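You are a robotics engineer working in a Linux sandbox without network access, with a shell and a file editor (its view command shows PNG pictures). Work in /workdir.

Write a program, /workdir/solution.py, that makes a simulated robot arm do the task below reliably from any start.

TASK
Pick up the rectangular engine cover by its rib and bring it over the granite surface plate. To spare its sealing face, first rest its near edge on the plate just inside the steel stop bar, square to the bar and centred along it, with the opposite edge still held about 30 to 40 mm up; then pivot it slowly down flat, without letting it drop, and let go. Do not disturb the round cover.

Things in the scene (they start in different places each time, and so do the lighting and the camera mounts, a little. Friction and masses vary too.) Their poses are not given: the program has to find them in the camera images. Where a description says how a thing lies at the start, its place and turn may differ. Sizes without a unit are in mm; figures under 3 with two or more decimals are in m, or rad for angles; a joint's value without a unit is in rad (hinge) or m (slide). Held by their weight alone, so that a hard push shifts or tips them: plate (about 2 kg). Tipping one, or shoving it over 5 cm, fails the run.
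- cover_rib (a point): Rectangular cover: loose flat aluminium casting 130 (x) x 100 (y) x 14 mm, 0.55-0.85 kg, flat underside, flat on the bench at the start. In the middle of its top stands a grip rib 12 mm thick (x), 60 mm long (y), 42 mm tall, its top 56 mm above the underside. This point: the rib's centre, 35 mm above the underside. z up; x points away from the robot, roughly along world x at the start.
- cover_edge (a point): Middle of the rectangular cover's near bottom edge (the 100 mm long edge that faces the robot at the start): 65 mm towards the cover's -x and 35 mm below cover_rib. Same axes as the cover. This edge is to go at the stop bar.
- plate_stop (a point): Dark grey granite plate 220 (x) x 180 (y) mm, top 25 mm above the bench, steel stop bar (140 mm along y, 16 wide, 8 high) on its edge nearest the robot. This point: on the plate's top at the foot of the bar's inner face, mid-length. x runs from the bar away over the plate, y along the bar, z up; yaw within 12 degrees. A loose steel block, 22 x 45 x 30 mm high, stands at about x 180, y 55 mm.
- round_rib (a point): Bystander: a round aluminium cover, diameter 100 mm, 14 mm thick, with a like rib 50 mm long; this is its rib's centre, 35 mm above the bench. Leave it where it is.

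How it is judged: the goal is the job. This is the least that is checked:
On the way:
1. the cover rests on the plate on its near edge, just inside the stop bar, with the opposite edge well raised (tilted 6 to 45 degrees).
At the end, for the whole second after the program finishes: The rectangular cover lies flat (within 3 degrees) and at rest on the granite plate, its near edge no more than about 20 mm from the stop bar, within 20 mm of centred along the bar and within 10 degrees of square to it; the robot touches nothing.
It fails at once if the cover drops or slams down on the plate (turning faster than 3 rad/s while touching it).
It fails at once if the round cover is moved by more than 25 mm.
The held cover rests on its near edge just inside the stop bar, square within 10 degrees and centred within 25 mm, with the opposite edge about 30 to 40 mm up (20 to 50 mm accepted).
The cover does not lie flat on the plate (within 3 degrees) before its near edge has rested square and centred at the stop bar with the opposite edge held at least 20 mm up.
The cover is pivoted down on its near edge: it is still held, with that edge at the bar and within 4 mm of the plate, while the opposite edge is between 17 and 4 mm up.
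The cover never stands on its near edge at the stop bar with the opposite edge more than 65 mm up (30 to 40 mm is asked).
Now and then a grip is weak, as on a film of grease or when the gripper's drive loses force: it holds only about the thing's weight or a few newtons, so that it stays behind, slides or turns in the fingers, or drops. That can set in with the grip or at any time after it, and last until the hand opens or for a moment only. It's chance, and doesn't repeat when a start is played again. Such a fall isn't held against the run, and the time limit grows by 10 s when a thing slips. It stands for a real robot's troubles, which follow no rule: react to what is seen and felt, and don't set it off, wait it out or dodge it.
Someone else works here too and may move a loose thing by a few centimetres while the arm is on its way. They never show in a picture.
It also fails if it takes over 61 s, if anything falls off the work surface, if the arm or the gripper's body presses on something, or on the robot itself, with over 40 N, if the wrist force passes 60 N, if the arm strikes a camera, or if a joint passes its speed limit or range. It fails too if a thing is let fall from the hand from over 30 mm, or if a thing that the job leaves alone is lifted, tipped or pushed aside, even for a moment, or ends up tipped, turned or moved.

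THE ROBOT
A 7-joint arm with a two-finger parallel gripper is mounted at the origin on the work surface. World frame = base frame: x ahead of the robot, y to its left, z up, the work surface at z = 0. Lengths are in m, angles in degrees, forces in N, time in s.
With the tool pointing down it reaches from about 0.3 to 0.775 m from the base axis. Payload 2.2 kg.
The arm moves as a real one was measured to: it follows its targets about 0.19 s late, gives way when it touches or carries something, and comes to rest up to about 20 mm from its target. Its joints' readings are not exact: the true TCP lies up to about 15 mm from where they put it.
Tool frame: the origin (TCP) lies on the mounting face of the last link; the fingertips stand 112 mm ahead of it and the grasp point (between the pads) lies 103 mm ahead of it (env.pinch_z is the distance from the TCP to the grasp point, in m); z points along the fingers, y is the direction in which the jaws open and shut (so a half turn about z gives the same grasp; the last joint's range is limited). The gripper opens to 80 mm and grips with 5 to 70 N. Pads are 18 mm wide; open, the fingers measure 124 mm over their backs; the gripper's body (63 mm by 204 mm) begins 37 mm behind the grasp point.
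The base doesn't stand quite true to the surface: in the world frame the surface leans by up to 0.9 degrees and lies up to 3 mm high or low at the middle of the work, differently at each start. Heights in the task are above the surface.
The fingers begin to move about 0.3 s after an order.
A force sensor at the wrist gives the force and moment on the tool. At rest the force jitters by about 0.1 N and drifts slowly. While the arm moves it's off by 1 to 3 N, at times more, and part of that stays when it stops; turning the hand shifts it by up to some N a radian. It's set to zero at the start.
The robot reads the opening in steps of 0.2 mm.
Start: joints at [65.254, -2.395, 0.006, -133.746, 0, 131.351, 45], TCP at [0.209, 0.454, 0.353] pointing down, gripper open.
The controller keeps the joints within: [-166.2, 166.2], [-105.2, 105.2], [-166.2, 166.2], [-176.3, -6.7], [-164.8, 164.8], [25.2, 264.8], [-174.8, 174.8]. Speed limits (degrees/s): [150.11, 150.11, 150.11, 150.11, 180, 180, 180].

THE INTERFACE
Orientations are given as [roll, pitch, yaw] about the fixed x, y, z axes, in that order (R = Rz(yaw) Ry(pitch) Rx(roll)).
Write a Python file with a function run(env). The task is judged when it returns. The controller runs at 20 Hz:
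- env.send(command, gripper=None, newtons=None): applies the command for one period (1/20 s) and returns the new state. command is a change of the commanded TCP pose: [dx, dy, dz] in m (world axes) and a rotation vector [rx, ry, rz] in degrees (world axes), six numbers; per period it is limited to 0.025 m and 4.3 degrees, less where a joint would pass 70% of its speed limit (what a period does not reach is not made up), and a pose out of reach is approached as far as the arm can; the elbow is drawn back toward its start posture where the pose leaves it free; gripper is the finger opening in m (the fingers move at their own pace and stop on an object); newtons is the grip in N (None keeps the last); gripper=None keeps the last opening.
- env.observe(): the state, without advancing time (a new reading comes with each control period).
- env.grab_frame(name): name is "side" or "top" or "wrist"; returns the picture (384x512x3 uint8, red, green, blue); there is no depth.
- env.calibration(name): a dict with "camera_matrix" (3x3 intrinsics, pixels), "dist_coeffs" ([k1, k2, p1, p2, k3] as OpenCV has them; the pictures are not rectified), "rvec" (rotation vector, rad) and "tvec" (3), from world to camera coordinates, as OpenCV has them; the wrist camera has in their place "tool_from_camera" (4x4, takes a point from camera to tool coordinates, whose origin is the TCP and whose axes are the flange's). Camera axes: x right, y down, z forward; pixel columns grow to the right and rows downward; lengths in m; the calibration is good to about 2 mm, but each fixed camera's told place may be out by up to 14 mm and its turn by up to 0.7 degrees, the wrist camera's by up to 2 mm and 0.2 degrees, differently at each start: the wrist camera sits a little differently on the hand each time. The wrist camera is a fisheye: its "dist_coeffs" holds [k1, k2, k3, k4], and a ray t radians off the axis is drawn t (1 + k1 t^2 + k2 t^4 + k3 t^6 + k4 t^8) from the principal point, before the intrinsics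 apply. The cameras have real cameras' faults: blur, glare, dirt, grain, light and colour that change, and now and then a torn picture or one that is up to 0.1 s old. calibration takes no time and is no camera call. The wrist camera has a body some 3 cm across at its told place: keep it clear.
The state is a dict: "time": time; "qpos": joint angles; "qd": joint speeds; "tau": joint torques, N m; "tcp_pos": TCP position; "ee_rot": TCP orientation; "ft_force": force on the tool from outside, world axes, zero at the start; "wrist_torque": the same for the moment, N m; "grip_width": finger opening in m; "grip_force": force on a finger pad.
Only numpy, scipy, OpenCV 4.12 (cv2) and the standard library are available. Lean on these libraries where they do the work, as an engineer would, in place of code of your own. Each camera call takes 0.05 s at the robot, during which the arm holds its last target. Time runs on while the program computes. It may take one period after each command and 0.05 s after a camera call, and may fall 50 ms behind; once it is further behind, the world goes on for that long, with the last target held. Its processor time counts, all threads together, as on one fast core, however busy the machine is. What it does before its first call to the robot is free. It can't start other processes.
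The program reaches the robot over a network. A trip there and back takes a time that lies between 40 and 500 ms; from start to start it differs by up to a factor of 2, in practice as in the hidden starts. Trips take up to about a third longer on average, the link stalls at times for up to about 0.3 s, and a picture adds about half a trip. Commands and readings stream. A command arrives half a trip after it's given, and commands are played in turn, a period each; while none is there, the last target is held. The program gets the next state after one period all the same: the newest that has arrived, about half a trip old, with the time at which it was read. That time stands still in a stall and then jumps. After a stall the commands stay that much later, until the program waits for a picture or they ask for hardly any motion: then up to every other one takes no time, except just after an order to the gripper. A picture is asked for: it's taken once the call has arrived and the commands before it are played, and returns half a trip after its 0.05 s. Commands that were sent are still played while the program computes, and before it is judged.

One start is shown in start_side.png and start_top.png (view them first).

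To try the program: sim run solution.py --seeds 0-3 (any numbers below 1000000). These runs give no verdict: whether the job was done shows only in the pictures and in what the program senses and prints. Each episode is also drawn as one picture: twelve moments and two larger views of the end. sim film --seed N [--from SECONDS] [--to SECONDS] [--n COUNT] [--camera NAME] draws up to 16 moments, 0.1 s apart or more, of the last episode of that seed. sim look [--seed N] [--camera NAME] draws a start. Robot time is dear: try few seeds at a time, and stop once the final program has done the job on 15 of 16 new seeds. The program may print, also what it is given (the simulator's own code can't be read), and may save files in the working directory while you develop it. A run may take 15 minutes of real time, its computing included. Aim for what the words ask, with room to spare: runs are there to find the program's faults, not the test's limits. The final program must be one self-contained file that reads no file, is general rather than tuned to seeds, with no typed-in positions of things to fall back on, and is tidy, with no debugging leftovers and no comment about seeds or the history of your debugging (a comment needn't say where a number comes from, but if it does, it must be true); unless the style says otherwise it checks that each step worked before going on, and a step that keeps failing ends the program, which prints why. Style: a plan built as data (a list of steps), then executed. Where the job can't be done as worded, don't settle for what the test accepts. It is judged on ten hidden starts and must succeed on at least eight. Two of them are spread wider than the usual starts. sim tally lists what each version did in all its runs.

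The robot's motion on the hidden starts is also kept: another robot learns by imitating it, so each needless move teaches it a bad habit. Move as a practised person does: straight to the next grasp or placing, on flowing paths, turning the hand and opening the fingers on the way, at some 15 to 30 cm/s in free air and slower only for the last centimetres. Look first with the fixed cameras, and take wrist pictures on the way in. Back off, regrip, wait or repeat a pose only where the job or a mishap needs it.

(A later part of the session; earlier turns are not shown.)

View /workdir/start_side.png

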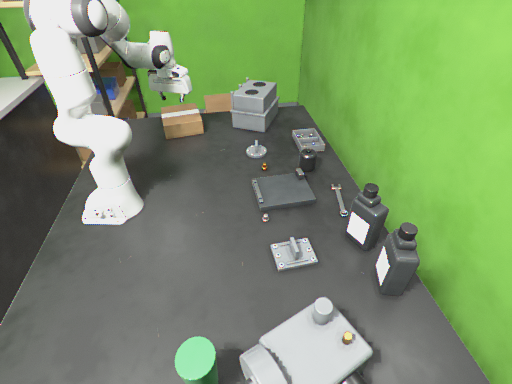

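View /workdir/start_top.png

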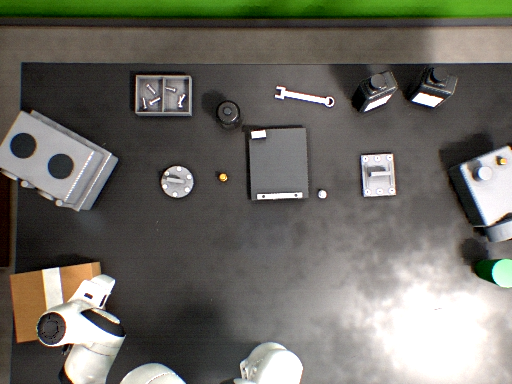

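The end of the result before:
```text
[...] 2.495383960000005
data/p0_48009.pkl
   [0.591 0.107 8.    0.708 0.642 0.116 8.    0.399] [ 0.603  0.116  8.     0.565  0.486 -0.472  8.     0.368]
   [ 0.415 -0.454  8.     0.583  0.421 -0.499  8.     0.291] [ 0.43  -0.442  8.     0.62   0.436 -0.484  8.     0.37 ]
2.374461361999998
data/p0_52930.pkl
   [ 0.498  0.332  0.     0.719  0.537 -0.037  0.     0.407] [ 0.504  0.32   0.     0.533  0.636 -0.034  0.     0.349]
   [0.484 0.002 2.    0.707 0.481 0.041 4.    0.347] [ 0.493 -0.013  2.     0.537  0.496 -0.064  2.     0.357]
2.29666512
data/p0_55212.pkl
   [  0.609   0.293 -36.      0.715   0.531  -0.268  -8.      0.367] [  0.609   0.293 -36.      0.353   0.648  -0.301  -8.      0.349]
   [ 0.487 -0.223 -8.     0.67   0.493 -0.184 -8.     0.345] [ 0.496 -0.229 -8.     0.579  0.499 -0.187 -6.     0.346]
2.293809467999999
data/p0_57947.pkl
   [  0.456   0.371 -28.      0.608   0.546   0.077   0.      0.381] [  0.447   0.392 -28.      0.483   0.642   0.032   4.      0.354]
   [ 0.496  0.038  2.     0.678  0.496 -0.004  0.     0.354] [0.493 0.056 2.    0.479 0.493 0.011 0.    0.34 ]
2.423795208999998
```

```bash
cd /workdir; (sed '/^if __name__/,$d' vis0.py; cat <<'E'
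import pickle
def run(env):
    np.set_printoptions(precision=4,suppress=True)
    cal={n:env.calibration(n) for n in('top','side','wrist')}
    v=View(env.grab_frame('top'),cal['top']);o=[]
    for E,box,yaws in((COVER,(.33,.75,-.52,.52),np.arange(-48,49,4)),(PLATE,(.28,.62,-.52,.52),np.arange(-16,17,2))):
        o.append(peaks(score(v,E,box,yaws,.003),box,yaws,.003)[0])
    c,p=o;print(o)
    s=env.observe()
    tp=lambda s:pose(Rot.from_euler('xyz',s['ee_rot'],degrees=True).as_matrix(),s['tcp_pos'])
    st={'T':tp(s)};log=[];pics=[]
    def step(T,g=None,n=None):
        d=np.r_[T[:3,3]-st['T'][:3,3],Rot.from_matrix(T[:3,:3]@st['T'][:3,:3].T).as_rotvec(degrees=True)]
        s=env.send(d,g,n);st['T']=T;log.append((T,s));return s
    def move(T,dur,hold=0,stop=None):
        A=st['T'];rv=Rot.from_matrix(T[:3,:3]@A[:3,:3].T).as_rotvec();n=int(dur*20)
        for i in range(1,n+1):
            u=i/n
            if stop is None:u=u*u*(3-2*u)
            s=step(pose(Rot.from_rotvec(rv*u).as_matrix()@A[:3,:3],A[:3,3]+u*(T[:3,3]-A[:3,3])))
            if stop and stop(s):break
        for i in range(hold):step(st['T'])
    def pic():
        a=env.observe();im=env.grab_frame('wrist');pics.append((im,a,env.observe(),len(log)))
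    G=pose(Rot.from_euler('xyz',[180,0,90],degrees=True).as_matrix(),(0,0,.038+env.pinch_z))
    C=lambda h:pose(rz(c[2]),(c[0],c[1],h))@G
    move(C(.15),3,15);pic()
    move(C(.06),1,15);pic()
    move(C(0.003),1,15);pic()
    step(st['T'],0,60);move(st['T'],1.5);pic()
    move(C(.1),1,15);pic()
    def P(h,t,x=.02):return pose(rz(p[2]),(p[0],p[1],.025))@pose(Rot.from_euler('y',-t,degrees=True).as_matrix(),(x,0,h))@pose(p=(.065,0,0))@G
    move(P(.08,15),2.5,15);pic()
    move(P(.035,15),1,15);pic()
    f0=env.observe()['ft_force'][2]
    move(P(-.04,15),4,15,lambda s:s['ft_force'][2]>f0+8);pic()
    B=st['T']@np.linalg.inv(P(0,15));
    for t in np.linspace(15,-2,68):step(B@P(0,t))
    move(st['T'],.7);pic()
    step(st['T'],.06);move(st['T'],1);pic()
    T=st['T'].copy();T[2,3]+=.1;move(T,1,10);pic()
    pickle.dump(dict(cal=cal,log=log,pics=pics,c=c,p=p),open(f'data/p1_{int(abs(cal["top"]["tvec"][0])*1e7)}.pkl','wb'))
E
) > probe1.py; sim run probe1.py --seeds 1; ls pics
cat > v2.py <<'E'
import pickle,sys,cv2,numpy as np
from scipy.spatial.transform import Rotation as Rot
np.set_printoptions(precision=1,suppress=True,linewidth=220,floatmode='fixed')
d=pickle.load(open(sys.argv[1],'rb'))
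ims=[p[0][...,::-1] for p in d['pics']]
while len(ims)%3:ims.append(ims[0]*0)
cv2.imwrite('m.png',np.vstack([np.hstack(ims[i:i+3]) for i in range(0,len(ims),3)]))
print([(round(p[1]['time'],2),round(p[2]['time'],2),p[3]) for p in d['pics']])
for i,(T,s) in enumerate(d['log']):
    if i%3==0:
        e=(Rot.from_euler('xyz',s['ee_rot'],degrees=True)*Rot.from_matrix(T[:3,:3]).inv()).as_rotvec(degrees=True)
        print(i,'%.2f'%s['time'],T[:3,3]*1e3,(s['tcp_pos']-T[:3,3])*1e3,e,s['ft_force'],s['wrist_torque']*100,'%.1f %.1f'%(s['grip_width']*1e3,s['grip_force']))
E
python3 v2.py data/p1_143557.pkl
```

View /workdir/m.png

```text
seed 1: ran (31.43 s, 0.58 s of it while the program computed)
  peaks (forces smoothed over 0.04 s; joint_speed as a share of its limit): {'wrist_N': 15.2, 'joint_speed': 0.6}
  printed:
    [array([ 0.504 , -0.382 , 20.    ,  0.7158]), array([ 0.523 ,  0.029 , -2.    ,  0.6987])]
seed 1 drawn, picture: /workdir/pics/film_21_1.png
1 run
film_21_1.png
look_1.png
look_2.png
look_3.png
look_4.png
look_5.png
look_6.png
[(4.47, 4.71, 75), (6.44, 6.67, 110), (8.4, 8.63, 145), (10.18, 10.4, 176), (12.15, 12.37, 211), (15.62, 15.85, 276), (17.6, 17.83, 311), (22.58, 22.79, 406), (26.8, 27.12, 488), (28.18, 28.35, 509), (29.86, 30.09, 539)]
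0 0.77 [209.5 453.4 352.0] [-0.2  0.7  0.0] [-0.0  0.0 -0.0] [0.1 0.1 0.0] [ 0.5 -0.8  0.2] 80.4 0.0
3 0.91 [213.0 443.4 351.3] [-3.7 10.6  0.8] [-0.0 -0.0 -0.6] [ 0.1  0.1 -0.2] [-0.2  0.5  0.7] 80.4 0.0
6 1.06 [220.3 422.6 349.8] [-11.0  31.0   1.8] [-0.1  0.0 -1.7] [-0.3 -0.1  0.5] [3.9 1.7 0.3] 80.4 0.0
9 1.22 [231.1 392.2 347.6] [-18.3  55.5  -0.4] [-0.6  0.3 -3.2] [-0.5  1.1  0.1] [10.3  4.2 -0.9] 80.4 0.0
12 1.37 [244.8 353.4 344.7] [-22.9  78.1  -2.0] [-1.1  0.6 -4.5] [0.1 1.5 0.9] [11.7  2.3  0.0] 80.4 0.0
15 1.52 [260.9 307.4 341.4] [-25.2  96.1  -1.3] [-1.2  0.9 -5.6] [-0.1  0.5  0.3] [10.8  1.2 -0.4] 80.4 0.0
18 1.67 [279.2 255.7 337.7] [-26.2 108.8   0.6] [-1.4  1.0 -6.4] [-1.2  2.1 -0.1] [ 8.7  0.0 -0.7] 80.4 0.0
21 1.82 [299.1 199.3 333.6] [-26.9 117.3   2.5] [-1.5  1.0 -7.1] [0.2 1.8 0.7] [ 8.8 -0.7  0.1] 80.4 0.0
24 1.97 [320.1 139.6 329.2] [-28.6 123.8   4.2] [-1.6  1.0 -7.7] [-0.0  2.3  0.5] [ 7.4 -1.4 -0.2] 80.4 0.0
27 2.11 [341.9  77.8 324.7] [-32.0 131.3   5.7] [-1.5  1.1 -8.2] [-0.3  1.5 -0.2] [ 6.9 -2.6 -0.1] 80.4 0.0
30 2.27 [364.0  15.2 320.2] [-33.1 128.0   6.8] [-1.2  1.2 -8.3] [1.5 0.6 0.8] [ 3.7 -3.0 -0.4] 80.4 0.0
33 2.42 [385.9 -47.1 315.7] [-36.3 126.2   8.0] [-0.6  1.1 -8.3] [ 1.1 -0.6  1.4] [ 0.7 -9.5 -0.4] 80.4 0.0
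36 2.57 [ 407.3 -107.6  311.3] [-44.4 124.2   8.2] [ 0.8  0.8 -8.2] [ 0.4  0.9 -1.4] [-5.8  0.9 -0.3] 80.4 0.0
39 2.71 [ 427.6 -165.2  307.1] [-51.2 124.4  10.9] [ 1.9  0.2 -8.0] [ 0.6 -0.7  0.6] [-3.1  1.4 -0.8] 80.4 0.0
42 2.86 [ 446.4 -218.7  303.2] [-53.5 118.4  12.4] [ 2.6 -0.4 -7.6] [ 1.2  1.1 -0.9] [-10.3   1.7  -1.2] 80.4 0.0
45 3.02 [ 463.3 -266.7  299.8] [-52.2 106.5  12.6] [ 3.7 -0.9 -7.2] [ 0.7  0.4 -0.6] [-13.3   2.3  -0.6] 80.4 0.0
48 3.16 [ 477.9 -308.0  296.8] [-49.9  97.6  14.6] [ 3.6 -1.7 -6.9] [ 1.5 -0.2 -0.0] [-11.5   4.1  -1.2] 80.4 0.0
51 3.32 [ 489.7 -341.4  294.3] [-42.5  80.0  16.2] [ 1.4 -2.6 -5.9] [ 0.2  0.4 -0.3] [-14.7   3.5  -1.6] 80.4 0.0
54 3.46 [ 498.2 -365.5  292.6] [-34.8  67.2  13.8] [-0.0 -2.0 -4.8] [0.5 0.3 0.9] [-7.9  2.5 -0.9] 80.4 0.0
57 3.62 [ 503.0 -379.3  291.6] [-24.7  47.0   7.9] [-0.8 -1.0 -3.4] [ 1.2  0.2 -1.2] [-7.4  0.2 -1.0] 80.4 0.0
60 3.76 [ 504.0 -382.0  291.4] [-16.2  26.0   2.6] [-1.1 -0.3 -2.2] [ 1.2  0.8 -1.0] [-8.8 -1.0 -1.1] 80.4 0.0
63 3.92 [ 504.0 -382.0  291.4] [-9.2  9.6 -1.7] [-1.0 -0.1 -1.4] [ 0.2  0.7 -0.7] [-10.5  -1.5  -1.2] 80.4 0.0
66 4.07 [ 504.0 -382.0  291.4] [-5.4  4.7 -3.9] [-0.6 -0.4 -1.3] [ 1.0  1.3 -0.2] [-6.0 -1.0 -1.6] 80.4 0.0
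69 4.22 [ 504.0 -382.0  291.4] [-3.2  4.3 -5.1] [-0.3 -0.5 -0.9] [ 0.5  0.6 -0.1] [-4.0 -0.1 -1.2] 80.4 0.0
72 4.37 [ 504.0 -382.0  291.4] [-2.0  3.7 -6.6] [-0.2 -0.4 -0.3] [0.5 0.9 0.3] [-4.6  1.1 -0.5] 80.4 0.0
75 4.76 [ 504.0 -382.0  290.7] [-1.1  0.8 -9.4] [ 0.1 -0.1  0.7] [ 0.8  0.9 -0.0] [-5.5  0.3 -0.9] 80.4 0.0
78 4.91 [ 504.0 -382.0  282.0] [-1.0  0.3 -0.7] [ 0.1 -0.1  0.8] [0.5 1.0 0.3] [-5.7  1.2 -0.6] 80.4 0.0
81 5.05 [ 504.0 -382.0  266.0] [-0.6  0.8 14.4] [ 0.2 -0.1  0.8] [0.2 1.0 0.3] [-5.9  1.1 -1.4] 80.4 0.0
84 5.21 [ 504.0 -382.0  246.4] [-0.4  1.7 30.7] [0.7 0.0 0.9] [1.0 1.2 0.6] [-5.8 -1.6 -1.5] 80.4 0.0
87 5.35 [ 504.0 -382.0  226.8] [-0.7  1.5 41.5] [1.0 0.0 0.8] [0.5 0.0 0.8] [-6.8  0.1 -0.9] 80.4 0.0
90 5.51 [ 504.0 -382.0  210.8] [-1.3  1.3 37.7] [1.1 0.1 0.8] [0.8 0.9 0.5] [-7.5  0.3 -0.6] 80.4 0.0
93 5.65 [ 504.0 -382.0  202.1] [-1.4  1.6 25.8] [1.0 0.3 0.8] [ 1.1  1.2 -1.1] [-9.3 -0.7 -0.8] 80.4 0.0
96 5.81 [ 504.0 -382.0  201.4] [-1.6  2.0  7.4] [1.0 0.5 0.8] [ 0.2  0.7 -0.9] [-9.0 -1.7 -0.7] 80.4 0.0
99 5.96 [ 504.0 -382.0  201.4] [-2.0  2.2 -2.3] [1.0 0.6 0.9] [ 0.1  1.1 -0.8] [-8.2 -0.9 -0.3] 80.4 0.0
102 6.08 [ 504.0 -382.0  201.4] [-2.0  2.0 -3.8] [1.0 0.6 0.8] [0.9 0.7 0.3] [-8.9 -3.3 -1.3] 80.4 0.0
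105 6.26 [ 504.0 -382.0  201.4] [-2.0  1.8 -4.7] [0.9 0.6 0.8] [ 0.2  1.3 -0.1] [-8.0 -0.7 -0.8] 80.4 0.0
108 6.40 [ 504.0 -382.0  201.4] [-2.0  1.7 -5.5] [0.9 0.6 0.8] [0.1 1.1 0.2] [-7.8 -1.2 -0.2] 80.4 0.0
111 6.77 [ 504.0 -382.0  199.8] [-2.1  1.6 -5.3] [0.9 0.6 0.8] [0.7 1.0 0.2] [-7.7 -2.0 -1.2] 80.4 0.0
114 6.91 [ 504.0 -382.0  192.5] [-2.1  1.5  1.9] [0.9 0.6 0.8] [0.6 1.1 0.2] [-8.0 -1.1 -1.4] 80.4 0.0
117 7.07 [ 504.0 -382.0  181.3] [-1.8  1.8 12.7] [0.9 0.6 0.8] [1.0 0.9 0.0] [-7.4 -1.4 -1.4] 80.4 0.0
120 7.19 [ 504.0 -382.0  168.6] [-1.6  1.9 23.8] [1.0 0.5 0.8] [0.2 1.1 0.5] [-7.3 -2.2 -1.4] 80.4 0.0
123 7.36 [ 504.0 -382.0  156.7] [-2.2  2.0 26.6] [0.9 0.4 0.8] [-0.3  0.6  0.9] [-7.6 -1.0 -1.4] 80.4 0.0
126 7.52 [ 504.0 -382.0  147.9] [-3.4  2.7 21.0] [0.9 0.5 0.8] [0.3 0.9 0.5] [-7.8 -1.5 -1.0] 80.4 0.0
129 7.67 [ 504.0 -382.0  144.4] [-4.7  3.7 11.2] [0.9 0.6 0.8] [ 0.6  0.1 -0.3] [-7.4 -1.4 -1.0] 80.4 0.0
132 7.82 [ 504.0 -382.0  144.4] [-5.6  4.5  2.2] [0.9 0.7 0.8] [0.1 1.1 0.5] [-7.0 -0.6 -0.9] 80.4 0.0
135 7.97 [ 504.0 -382.0  144.4] [-5.5  4.6 -1.4] [0.9 0.7 0.8] [ 1.1  0.7 -0.1] [-7.2 -1.6 -1.4] 80.4 0.0
138 8.12 [ 504.0 -382.0  144.4] [-5.0  4.2 -1.1] [0.9 0.7 0.8] [0.6 0.9 0.5] [-7.6 -1.8 -1.7] 80.4 0.0
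141 8.27 [ 504.0 -382.0  144.4] [-4.6  3.8 -0.8] [0.8 0.6 0.8] [ 0.6  1.0 -0.1] [-7.8 -2.3 -0.9] 80.4 0.0
144 8.40 [ 504.0 -382.0  144.4] [-4.6  3.8 -0.9] [0.8 0.6 0.8] [0.9 1.0 0.3] [-7.7 -1.5 -1.4] 80.4 0.0
147 8.78 [ 504.0 -382.0  144.4] [-4.6  3.6 -1.1] [0.9 0.6 0.8] [0.4 1.1 0.1] [-7.6 -1.4 -1.2] 80.4 0.0
150 8.93 [ 504.0 -382.0  144.4] [-4.5  3.6 -1.1] [0.9 0.6 0.8] [0.4 1.0 0.1] [-7.8 -2.1 -1.1] 80.4 0.0
153 9.08 [ 504.0 -382.0  144.4] [-4.4  3.8 -1.1] [0.9 0.7 0.8] [0.5 1.1 0.1] [-7.5 -2.0 -0.9] 77.7 0.0
156 9.23 [ 504.0 -382.0  144.4] [-4.4  3.7 -1.2] [0.9 0.7 0.8] [0.6 1.2 0.3] [-6.9 -1.6 -0.1] 63.9 0.0
159 9.38 [ 504.0 -382.0  144.4] [-4.4  3.6 -1.3] [0.9 0.7 0.8] [0.3 1.0 0.2] [-7.4 -1.3 -0.8] 49.0 0.0
162 9.53 [ 504.0 -382.0  144.4] [-4.4  3.6 -1.3] [0.9 0.7 0.8] [0.4 1.0 0.1] [-7.2 -2.1 -0.4] 34.0 0.0
165 9.68 [ 504.0 -382.0  144.4] [-4.4  3.6 -1.4] [0.9 0.7 0.8] [0.5 1.1 0.1] [-6.6 -1.5 -0.7] 18.9 0.0
168 9.82 [ 504.0 -382.0  144.4] [-4.4  3.6 -1.4] [0.9 0.7 0.8] [0.4 1.1 0.2] [-7.2 -1.3 -1.0] 4.9 0.0
171 9.98 [ 504.0 -382.0  144.4] [-4.4  3.6 -1.4] [0.9 0.7 0.8] [0.5 1.3 0.3] [-7.8 -1.9 -1.0] 0.5 0.0
174 10.12 [ 504.0 -382.0  144.4] [-4.4  3.5 -1.5] [0.9 0.7 0.8] [0.5 1.2 0.5] [-7.1 -1.4 -0.9] 0.5 0.0
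177 10.50 [ 504.0 -382.0  147.1] [-4.3  3.5 -4.2] [0.9 0.7 0.8] [0.5 1.0 0.3] [-7.1 -2.1 -1.3] 0.5 0.0
180 10.64 [ 504.0 -382.0  159.6] [ -4.3   3.4 -16.6] [0.9 0.7 0.8] [0.6 0.8 0.1] [-7.0 -0.9 -1.4] 0.5 0.0
183 10.78 [ 504.0 -382.0  178.5] [ -3.5   2.9 -34.7] [0.8 0.6 0.8] [ 0.7  1.7 -0.2] [-6.0 -0.0 -1.7] 0.5 0.0
186 10.95 [ 504.0 -382.0  200.2] [ -1.2   1.5 -50.5] [0.4 0.1 0.8] [ 0.1  2.4 -1.1] [12.2 12.1 -1.1] 0.5 0.5
189 11.08 [ 504.0 -382.0  220.4] [  1.0   0.7 -59.0] [ 0.2 -0.2  0.8] [-0.9  1.8 -0.4] [12.5  9.3 -1.4] 0.5 0.5
192 11.24 [ 504.0 -382.0  235.5] [  3.3  -0.6 -51.4] [ 0.1 -0.5  0.8] [ 0.7  1.9 -0.2] [-6.7  0.1 -1.6] 0.5 0.0
195 11.39 [ 504.0 -382.0  241.4] [  4.4  -2.3 -32.8] [-0.0 -0.7  0.8] [ 1.2  0.5 -0.3] [-6.4  0.4 -1.3] 0.5 0.0
198 11.54 [ 504.0 -382.0  241.4] [  4.4  -3.0 -14.2] [-0.0 -0.8  0.8] [-0.1  0.8  0.8] [-5.4  1.4 -0.9] 0.5 0.0
201 11.70 [ 504.0 -382.0  241.4] [ 4.4 -3.1 -5.9] [-0.0 -0.9  0.8] [0.3 0.7 0.2] [-6.2  1.8 -0.4] 0.5 0.0
204 11.85 [ 504.0 -382.0  241.4] [ 4.1 -2.8 -6.1] [ 0.0 -0.8  0.8] [0.4 0.6 0.3] [-4.9  3.1 -0.7] 0.5 0.0
207 11.98 [ 504.0 -382.0  241.4] [ 3.7 -2.5 -6.7] [ 0.1 -0.8  0.8] [ 0.9  0.5 -0.3] [-5.9  2.2 -0.7] 0.5 0.0
210 12.15 [ 504.0 -382.0  241.4] [ 3.7 -2.4 -6.8] [ 0.1 -0.7  0.8] [ 0.6  0.7 -0.2] [-6.5  2.4 -1.4] 0.5 0.0
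213 12.52 [ 504.7 -377.8  241.6] [ 3.0 -6.7 -7.0] [ 0.1 -0.6  1.0] [0.6 0.8 0.2] [-5.7  2.1 -1.0] 0.5 0.0
216 12.67 [ 506.6 -365.7  242.1] [  1.3 -18.3  -7.6] [ 0.0 -0.2  1.6] [0.5 0.7 0.6] [-7.8  3.7 -1.1] 0.5 0.0
219 12.80 [ 509.6 -347.0  242.9] [ -0.6 -34.0  -9.4] [0.1 0.6 2.4] [0.7 0.5 0.0] [-11.2   2.6  -0.3] 0.5 0.0
222 12.96 [ 513.5 -322.6  243.9] [ -2.1 -48.5 -11.6] [0.6 1.5 3.0] [1.0 0.8 0.6] [-13.3   2.5  -1.0] 0.5 0.0
225 13.11 [ 518.1 -293.6  245.1] [ -3.0 -60.6 -11.8] [0.8 2.3 3.6] [0.4 1.1 0.5] [-14.5   4.3   0.0] 0.5 0.0
228 13.27 [ 523.3 -261.0  246.4] [ -2.1 -66.7 -11.6] [0.5 2.8 4.2] [1.4 1.4 0.0] [-12.0   5.0  -0.6] 0.5 0.0
231 13.42 [ 528.8 -226.0  247.9] [ -1.4 -70.9 -11.8] [0.2 3.2 4.7] [ 0.2  0.1 -0.4] [-9.6  6.6 -0.2] 0.5 0.0
234 13.56 [ 534.6 -189.6  249.4] [ -1.5 -75.1 -11.9] [-0.0  3.5  5.2] [ 0.3 -0.0  0.9] [-9.1  9.4 -0.3] 0.5 0.0
237 13.72 [ 540.5 -152.8  250.9] [ -1.4 -74.1 -11.7] [-0.1  3.5  5.3] [-0.2  0.3 -0.6] [-6.7 13.2  0.6] 0.5 0.0
240 13.87 [ 546.2 -116.7  252.4] [ -1.9 -74.3 -11.3] [-0.2  3.6  5.4] [ 1.3  0.5 -0.3] [-9.1 16.2  0.4] 0.5 0.0
243 14.01 [551.7 -82.4 253.8] [ -2.3 -73.4 -11.0] [-0.2  3.5  5.3] [ 0.9 -0.1 -0.0] [-7.0 19.3 -0.4] 0.5 0.0
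246 14.16 [556.7 -50.9 255.2] [ -2.4 -68.5 -10.5] [-0.0  3.3  5.0] [0.8 1.4 1.5] [-5.2 22.8  0.9] 0.5 0.0
249 14.32 [561.1 -23.3 256.3] [ -2.0 -60.3  -9.8] [0.4 3.0 4.4] [0.1 1.0 0.4] [-4.8 26.2 -0.1] 0.5 0.0
252 14.46 [564.7  -0.7 257.2] [ -1.5 -52.3  -9.2] [0.5 2.7 3.9] [ 0.0  2.1 -0.4] [-4.2 28.7  0.2] 0.5 0.0
255 14.62 [567.3  15.9 257.9] [ -0.5 -38.0  -8.0] [0.7 2.3 3.3] [0.3 1.5 0.1] [-1.7 30.2  1.6] 0.5 0.0
258 14.77 [568.9  25.5 258.3] [ -0.4 -24.5  -6.9] [0.7 1.9 2.6] [ 0.5  1.2 -0.3] [-1.3 32.8  1.5] 0.5 0.0
261 14.92 [569.2  27.4 258.4] [ -0.1 -10.2  -5.9] [0.7 1.4 1.7] [0.0 1.3 0.4] [-0.1 34.0  1.3] 0.5 0.0
264 15.07 [569.2  27.4 258.4] [-0.0 -1.2 -5.4] [0.8 1.1 1.2] [0.3 1.0 0.5] [ 0.7 35.5  1.2] 0.5 0.0
267 15.21 [569.2  27.4 258.4] [ 0.0  0.5 -5.3] [0.8 1.0 0.9] [-0.0  0.3  0.1] [-2.4 35.8  1.4] 0.5 0.0
270 15.36 [569.2  27.4 258.4] [ 0.1 -1.0 -5.3] [0.7 1.0 0.8] [0.4 0.2 0.2] [-5.1 35.9  0.2] 0.5 0.0
273 15.52 [569.2  27.4 258.4] [ 0.2 -1.8 -5.3] [0.7 1.0 0.7] [0.5 0.4 0.1] [-4.6 36.2 -0.5] 0.5 0.0
276 15.90 [569.2  27.4 258.1] [ 0.2 -1.4 -5.0] [0.6 1.0 0.7] [0.2 0.5 0.1] [-3.7 36.5  0.2] 0.5 0.0
279 16.06 [569.2  27.4 253.7] [ 0.2 -1.4 -0.6] [0.6 1.0 0.8] [ 0.1  0.3 -0.1] [-3.3 36.7  0.3] 0.5 0.0
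282 16.21 [569.2  27.4 245.7] [ 0.2 -1.5  7.4] [0.6 0.9 0.7] [-0.1  0.2 -0.0] [-3.6 35.7  0.4] 0.5 0.0
285 16.35 [569.2  27.4 235.9] [ 0.3 -1.6 16.9] [0.5 0.9 0.7] [-0.1  0.2  0.5] [-3.7 35.0 -0.1] 0.5 0.0
288 16.51 [569.2  27.4 226.1] [ 0.1 -1.6 21.6] [0.5 0.8 0.8] [-0.2  0.1  0.3] [-3.8 34.8  0.3] 0.5 0.0
291 16.66 [569.2  27.4 218.1] [-0.3 -1.6 19.7] [0.5 0.8 0.8] [-0.0  0.4  0.5] [-2.6 36.1  0.0] 0.5 0.0
294 16.81 [569.2  27.4 213.7] [-0.8 -1.7 13.0] [0.5 0.9 0.8] [-0.1  0.8  0.1] [-4.1 36.9  0.4] 0.5 0.0
297 16.96 [569.2  27.4 213.4] [-1.4 -1.8  4.4] [0.5 0.9 0.8] [0.4 0.4 0.6] [-3.2 37.0  0.5] 0.5 0.0
300 17.10 [569.2  27.4 213.4] [-1.8 -1.7 -0.3] [0.5 0.9 0.8] [ 0.1  0.9 -0.1] [-3.6 38.3  0.6] 0.5 0.0
303 17.26 [569.2  27.4 213.4] [-1.9 -1.7 -1.1] [0.5 0.9 0.8] [0.0 0.6 0.4] [-2.6 35.6 -0.0] 0.5 0.0
306 17.41 [569.2  27.4 213.4] [-1.9 -1.7 -1.1] [0.4 0.9 0.8] [0.1 0.9 0.0] [-3.8 36.0  0.3] 0.5 0.0
309 17.52 [569.2  27.4 213.4] [-1.8 -1.6 -1.1] [0.4 0.9 0.8] [0.4 0.7 0.3] [-3.3 36.9  1.0] 0.5 0.0
312 17.93 [569.2  27.4 211.5] [-1.8 -1.6  0.8] [0.4 0.9 0.8] [0.1 1.2 0.3] [-2.8 36.8 -0.3] 0.5 0.0
315 18.08 [569.2  27.4 208.7] [-1.8 -1.6  3.6] [0.4 0.9 0.8] [0.4 0.8 0.4] [-2.3 36.9  0.4] 0.5 0.0
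318 18.23 [569.2  27.4 205.9] [-1.9 -1.6  5.9] [0.4 0.9 0.8] [0.1 0.6 0.8] [-3.1 36.1  0.4] 0.5 0.0
321 18.38 [569.2  27.4 203.1] [-2.0 -1.6  6.4] [0.3 0.9 0.9] [0.1 0.8 0.7] [-2.8 36.5  0.1] 0.5 0.0
324 18.53 [569.2  27.4 200.3] [-2.4 -1.6  6.1] [0.3 0.9 0.9] [0.0 0.6 0.8] [-2.7 36.7 -0.0] 0.5 0.0
327 18.68 [569.2  27.4 197.5] [-2.7 -1.7  5.9] [0.3 0.9 0.9] [0.6 0.4 0.5] [-3.1 36.1 -0.1] 0.5 0.0
330 18.83 [569.2  27.4 194.7] [-3.0 -1.7  6.1] [0.3 0.9 0.9] [-0.0  0.7  0.4] [-2.8 36.0 -0.8] 0.5 0.0
333 18.98 [569.2  27.4 191.8] [-3.3 -1.7  6.2] [0.3 0.9 0.9] [0.2 0.4 0.3] [-2.9 36.4 -0.8] 0.5 0.0
336 19.11 [569.2  27.4 189.0] [-3.5 -1.7  6.7] [0.3 0.9 0.9] [0.0 0.1 0.0] [-3.4 35.8 -0.3] 0.5 0.0
339 19.28 [569.2  27.4 186.2] [-4.0 -1.7  6.2] [0.3 0.9 0.9] [ 0.6  0.5 -0.0] [-2.8 36.3 -1.2] 0.5 0.0
342 19.43 [569.2  27.4 183.4] [-4.3 -1.7  6.2] [0.3 0.9 0.9] [0.3 0.4 0.2] [-3.1 36.1 -0.6] 0.5 0.0
345 19.56 [569.2  27.4 180.6] [-4.7 -1.7  6.7] [0.2 0.9 0.9] [0.3 0.3 0.1] [-3.3 36.1 -0.0] 0.5 0.0
348 19.73 [569.2  27.4 177.8] [-5.1 -1.8  6.3] [0.2 0.9 0.9] [-0.1  0.3  0.2] [-3.5 35.8  0.1] 0.5 0.0
351 19.88 [569.2  27.4 175.0] [-5.5 -1.8  6.5] [0.2 0.9 0.9] [0.5 0.4 0.0] [-2.8 36.8  0.0] 0.5 0.0
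354 20.02 [569.2  27.4 172.2] [-5.9 -1.8  6.6] [0.2 0.9 1.0] [ 0.1  0.7 -0.1] [-3.0 35.9  0.1] 0.5 0.0
357 20.18 [569.2  27.4 169.3] [-6.0 -1.8  6.5] [0.2 0.9 1.0] [0.2 0.4 0.3] [-2.4 36.8 -0.0] 0.5 0.0
360 20.33 [569.2  27.4 166.5] [-6.0 -1.8  6.6] [0.2 0.9 1.0] [ 0.2  0.6 -0.2] [-3.5 36.1  1.0] 0.5 0.0
363 20.48 [569.2  27.4 163.7] [-6.0 -1.8  6.6] [0.2 0.9 1.0] [ 0.4  0.4 -0.1] [-2.7 36.5 -0.2] 0.5 0.0
366 20.63 [569.2  27.4 160.9] [-6.0 -1.8  6.6] [0.2 0.9 1.0] [ 0.3 -0.0  0.4] [-2.8 36.0  0.1] 0.5 0.0
369 20.77 [569.2  27.4 158.1] [-6.0 -1.8  7.0] [0.2 0.9 1.0] [0.1 0.2 0.6] [-2.4 35.5  0.2] 0.5 0.0
372 20.93 [569.2  27.4 155.3] [-6.0 -1.8  6.7] [0.2 0.9 1.0] [0.3 0.3 0.1] [-2.9 35.3 -0.2] 0.5 0.0
375 21.08 [569.2  27.4 152.5] [-5.9 -1.8  6.7] [0.2 0.9 1.0] [0.1 0.2 0.2] [-2.8 36.3 -0.6] 0.5 0.0
378 21.23 [569.2  27.4 149.7] [-5.9 -1.8  6.7] [0.1 0.9 1.0] [0.1 0.6 0.1] [-2.5 36.2 -0.4] 0.5 0.0
381 21.37 [569.2  27.4 146.8] [-5.9 -1.7  7.1] [0.1 0.9 1.0] [0.4 0.5 0.4] [-2.5 35.8  0.4] 0.5 0.0
384 21.52 [569.2  27.4 144.0] [-5.9 -1.7  7.0] [0.1 0.9 1.0] [0.2 0.7 0.4] [-2.5 36.0  0.1] 0.5 0.0
387 21.68 [569.2  27.4 141.2] [-5.9 -1.7  6.8] [0.1 0.9 1.1] [0.4 0.5 0.7] [-2.6 35.8  0.3] 0.5 0.0
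390 21.83 [569.2  27.4 138.4] [-5.8 -1.7  6.9] [0.1 0.9 1.1] [0.4 0.8 0.9] [-2.1 35.4 -0.5] 0.5 0.0
393 21.98 [569.2  27.4 138.4] [-5.8 -1.7  4.1] [0.1 1.0 1.1] [-0.1  0.4 -0.0] [-3.1 36.4  0.3] 0.5 0.0
396 22.13 [569.2  27.4 138.4] [-5.7 -1.7  2.8] [0.1 0.9 1.1] [-3.4  0.6  5.7] [-6.4 98.1 -1.3] 0.5 2.9
399 22.28 [569.2  27.4 138.4] [-5.7 -1.7  2.8] [0.1 0.9 1.1] [-3.5  0.3  5.8] [-6.3 98.4 -0.6] 0.5 2.8
402 22.43 [569.2  27.4 138.4] [-5.7 -1.7  2.8] [0.1 0.9 1.1] [-3.5  0.4  5.6] [-5.6 99.1 -0.8] 0.5 2.8
405 22.58 [569.2  27.4 138.4] [-5.7 -1.7  2.9] [0.1 0.9 1.1] [-3.6  0.2  5.9] [-6.4 98.8 -0.7] 0.5 2.8
408 22.94 [570.5  27.3 138.2] [-7.1 -1.6  3.1] [0.1 0.4 1.1] [-3.4  0.6  5.8] [-6.4 99.3 -0.3] 0.5 2.8
411 23.10 [572.5  27.3 137.8] [-9.1 -1.5  3.5] [ 0.1 -0.4  1.1] [-3.6  0.3  6.0] [-6.6 98.8 -0.3] 0.5 2.8
414 23.25 [574.6  27.2 137.4] [-11.1  -1.5   3.9] [ 0.0 -1.1  1.1] [-3.9  0.4  5.9] [ -2.3 106.8  -0.2] 0.5 2.7
417 23.40 [576.6  27.1 136.9] [-12.9  -1.5   4.4] [ 0.0 -1.7  1.0] [-3.8  0.9  5.8] [  9.2 106.3   2.3] 0.5 2.7
420 23.54 [578.6  27.1 136.5] [-13.7  -1.3   5.0] [-0.0 -1.9  1.0] [-3.9  1.6  5.4] [ 12.4 107.3   2.8] 0.5 2.5
423 23.69 [580.6  27.0 136.0] [-14.2  -1.2   5.7] [-0.1 -1.9  0.9] [-3.3  1.6  4.5] [ 17.4 103.5   2.4] 0.5 2.2
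426 23.84 [582.6  26.9 135.5] [-14.7  -1.1   6.3] [-0.2 -1.9  0.8] [-3.9  1.2  5.2] [ 21.3 111.0   2.8] 0.5 2.4
429 23.99 [584.6  26.8 134.9] [-15.1  -1.0   7.0] [-0.2 -1.9  0.8] [-3.7  2.1  5.0] [ 18.3 105.9   2.4] 0.5 2.4
432 24.14 [586.6  26.8 134.4] [-14.8  -1.0   7.6] [-0.3 -2.0  0.7] [-4.1  1.7  5.5] [ 15.6 103.3   2.0] 0.5 2.7
435 24.28 [588.6  26.7 133.8] [-14.6  -0.9   8.3] [-0.3 -2.1  0.6] [-3.8  1.2  6.2] [ 12.8 102.4   1.8] 0.5 2.9
438 24.45 [590.6  26.6 133.2] [-14.2  -0.8   9.0] [-0.4 -2.0  0.5] [-4.1  1.1  6.6] [  9.5 103.7   1.2] 0.5 3.1
441 24.60 [592.5  26.6 132.5] [-14.2  -0.7   9.7] [-0.4 -2.0  0.4] [-4.0  1.0  6.6] [  7.4 104.8   0.1] 0.5 3.3
444 24.75 [594.5  26.5 131.9] [-14.1  -0.5  10.4] [-0.5 -2.1  0.4] [-3.7  1.3  6.7] [  5.0 105.5  -0.3] 0.5 3.5
447 24.88 [596.4  26.4 131.2] [-14.4  -0.4  11.1] [-0.5 -2.2  0.3] [-4.1  0.6  7.6] [  3.4 106.1  -0.7] 0.5 3.6
450 25.03 [598.3  26.4 130.4] [-14.1  -0.2  11.8] [-0.6 -2.2  0.2] [-3.7  0.6  7.7] [  1.7 106.6  -1.4] 0.5 3.8
453 25.19 [600.3  26.3 129.7] [-13.9  -0.1  12.5] [-0.6 -2.2  0.2] [-3.7  0.5  8.5] [  0.4 108.1  -0.4] 0.5 4.1
456 25.35 [602.2  26.2 128.9] [-13.7   0.1  13.2] [-0.7 -2.1  0.1] [-4.2  0.5  8.6] [ -0.6 109.8  -1.1] 0.5 4.3
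459 25.49 [604.1  26.2 128.1] [-13.8   0.3  14.0] [-0.7 -2.2  0.1] [-4.2  0.5  8.7] [ -2.1 110.7  -1.4] 0.5 4.5
462 25.65 [606.0  26.1 127.3] [-13.6   0.4  14.7] [-0.8 -2.2 -0.0] [-4.2  0.5  9.3] [ -3.3 113.6  -1.2] 0.5 4.7
465 25.80 [607.9  26.0 126.4] [-13.5   0.6  15.5] [-0.8 -2.2 -0.1] [-4.3  0.6  9.9] [ -4.0 115.6  -2.0] 0.5 4.9
468 25.95 [609.7  26.0 125.6] [-13.4   0.7  16.2] [-0.9 -2.2 -0.1] [-4.1  0.8 10.6] [ -5.2 117.5  -1.7] 0.5 5.1
471 26.09 [611.6  25.9 124.7] [-13.4   0.9  17.0] [-0.9 -2.3 -0.2] [-4.0 -0.0 10.7] [ -5.7 119.6  -2.6] 0.5 5.3
474 26.23 [612.8  25.9 124.0] [-12.9   1.0  17.5] [-1.0 -2.1 -0.2] [-4.4  0.5 10.9] [ -6.2 120.6  -1.5] 0.5 5.5
477 26.39 [612.8  25.9 124.0] [-10.5   1.1  17.5] [-1.0 -1.4 -0.3] [-4.6  0.2 11.2] [ -5.0 100.9  -2.3] 0.4 5.7
480 26.53 [612.8  25.9 124.0] [-8.7  1.3 17.5] [-1.0 -1.1 -0.3] [-4.7 -0.1 11.2] [-5.2 98.9 -2.9] 0.4 5.8
483 26.70 [612.8  25.9 124.0] [-7.8  1.4 17.5] [-1.0 -1.1 -0.3] [-4.5  0.3 11.8] [-4.1 99.6 -2.7] 0.4 5.8
486 26.80 [612.8  25.9 124.0] [-7.7  1.4 17.5] [-1.0 -1.1 -0.3] [-4.7  0.0 11.9] [-4.5 99.8 -2.2] 0.4 5.8
489 27.23 [612.8  25.9 124.0] [-7.7  1.4 17.5] [-1.0 -1.1 -0.3] [-4.2 -0.1 11.8] [ -6.3 100.3  -2.7] 0.4 5.8
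492 27.38 [612.8  25.9 124.0] [-7.7  1.4 17.5] [-1.0 -1.1 -0.3] [-4.3  0.1 11.8] [-6.3 99.6 -2.3] 0.4 5.8
495 27.53 [612.8  25.9 124.0] [-7.7  1.4 17.5] [-1.0 -1.1 -0.3] [-4.6  0.4 11.6] [-7.1 99.7 -2.4] 0.4 5.8
498 27.68 [612.8  25.9 124.0] [-7.7  1.8 17.6] [-0.9 -1.0 -0.3] [-5.0  0.5 12.5] [  4.7 100.2  -2.9] 11.3 6.2
501 27.83 [612.8  25.9 124.0] [-7.6  2.2 17.7] [-0.9 -1.0 -0.3] [-4.2  1.0 11.6] [ 6.5 84.4 -2.2] 26.0 5.8
504 27.98 [612.8  25.9 124.0] [-6.4  2.3 17.7] [-0.9 -1.2 -0.3] [-0.3  0.8 13.8] [11.8 11.1 -9.1] 41.0 10.0
507 28.12 [612.8  25.9 124.0] [-1.0  1.7 17.6] [-0.9 -1.6 -0.4] [4.8 0.4 4.2] [ -4.0 -67.5  -1.8] 55.1 1.4
510 28.48 [612.8  25.9 126.8] [ 0.8  1.5 14.6] [-0.9 -1.8 -0.4] [2.5 0.3 9.1] [ -0.9 -24.7  -3.2] 59.9 5.4
513 28.62 [612.8  25.9 139.7] [0.8 1.5 1.8] [-0.9 -1.8 -0.4] [2.1 0.2 8.6] [ -1.8 -19.2  -4.2] 59.9 5.3
516 28.77 [612.8  25.9 159.2] [  0.9   1.5 -17.7] [-0.8 -1.8 -0.4] [ 1.0 -0.1  7.0] [-5.0 -3.4 -2.9] 59.9 4.2
519 28.93 [612.8  25.9 181.5] [  1.3   1.5 -39.6] [-0.9 -1.7 -0.4] [ 3.3  0.4 -2.3] [ -7.1 -72.1  -2.2] 59.9 1.6
522 29.07 [612.8  25.9 202.4] [  2.0   1.4 -56.6] [-0.9 -1.4 -0.5] [ 2.0  0.7 -2.4] [ -4.6 -31.5  -1.5] 60.1 0.6
525 29.23 [612.8  25.9 218.0] [  3.8   1.5 -52.7] [-0.9 -0.9 -0.5] [-0.8  1.3 -1.2] [-0.8 -3.1 -0.4] 60.1 0.0
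528 29.38 [612.8  25.9 224.0] [  6.1   1.5 -33.1] [-0.9 -1.0 -0.5] [0.5 1.7 0.7] [-1.4 -4.2 -0.2] 60.1 0.0
531 29.51 [612.8  25.9 224.0] [  7.1   1.6 -14.9] [-0.9 -1.1 -0.5] [0.5 0.8 0.2] [-0.6 -3.8 -0.3] 60.1 0.0
534 29.68 [612.8  25.9 224.0] [ 7.0  1.5 -5.1] [-0.9 -1.1 -0.6] [0.9 0.6 0.3] [-1.0 -3.6 -0.3] 60.1 0.0
537 29.82 [612.8  25.9 224.0] [ 5.9  1.5 -5.8] [-0.9 -0.9 -0.6] [ 0.5  0.3 -0.2] [-1.7 -2.4 -0.3] 60.1 0.0
```

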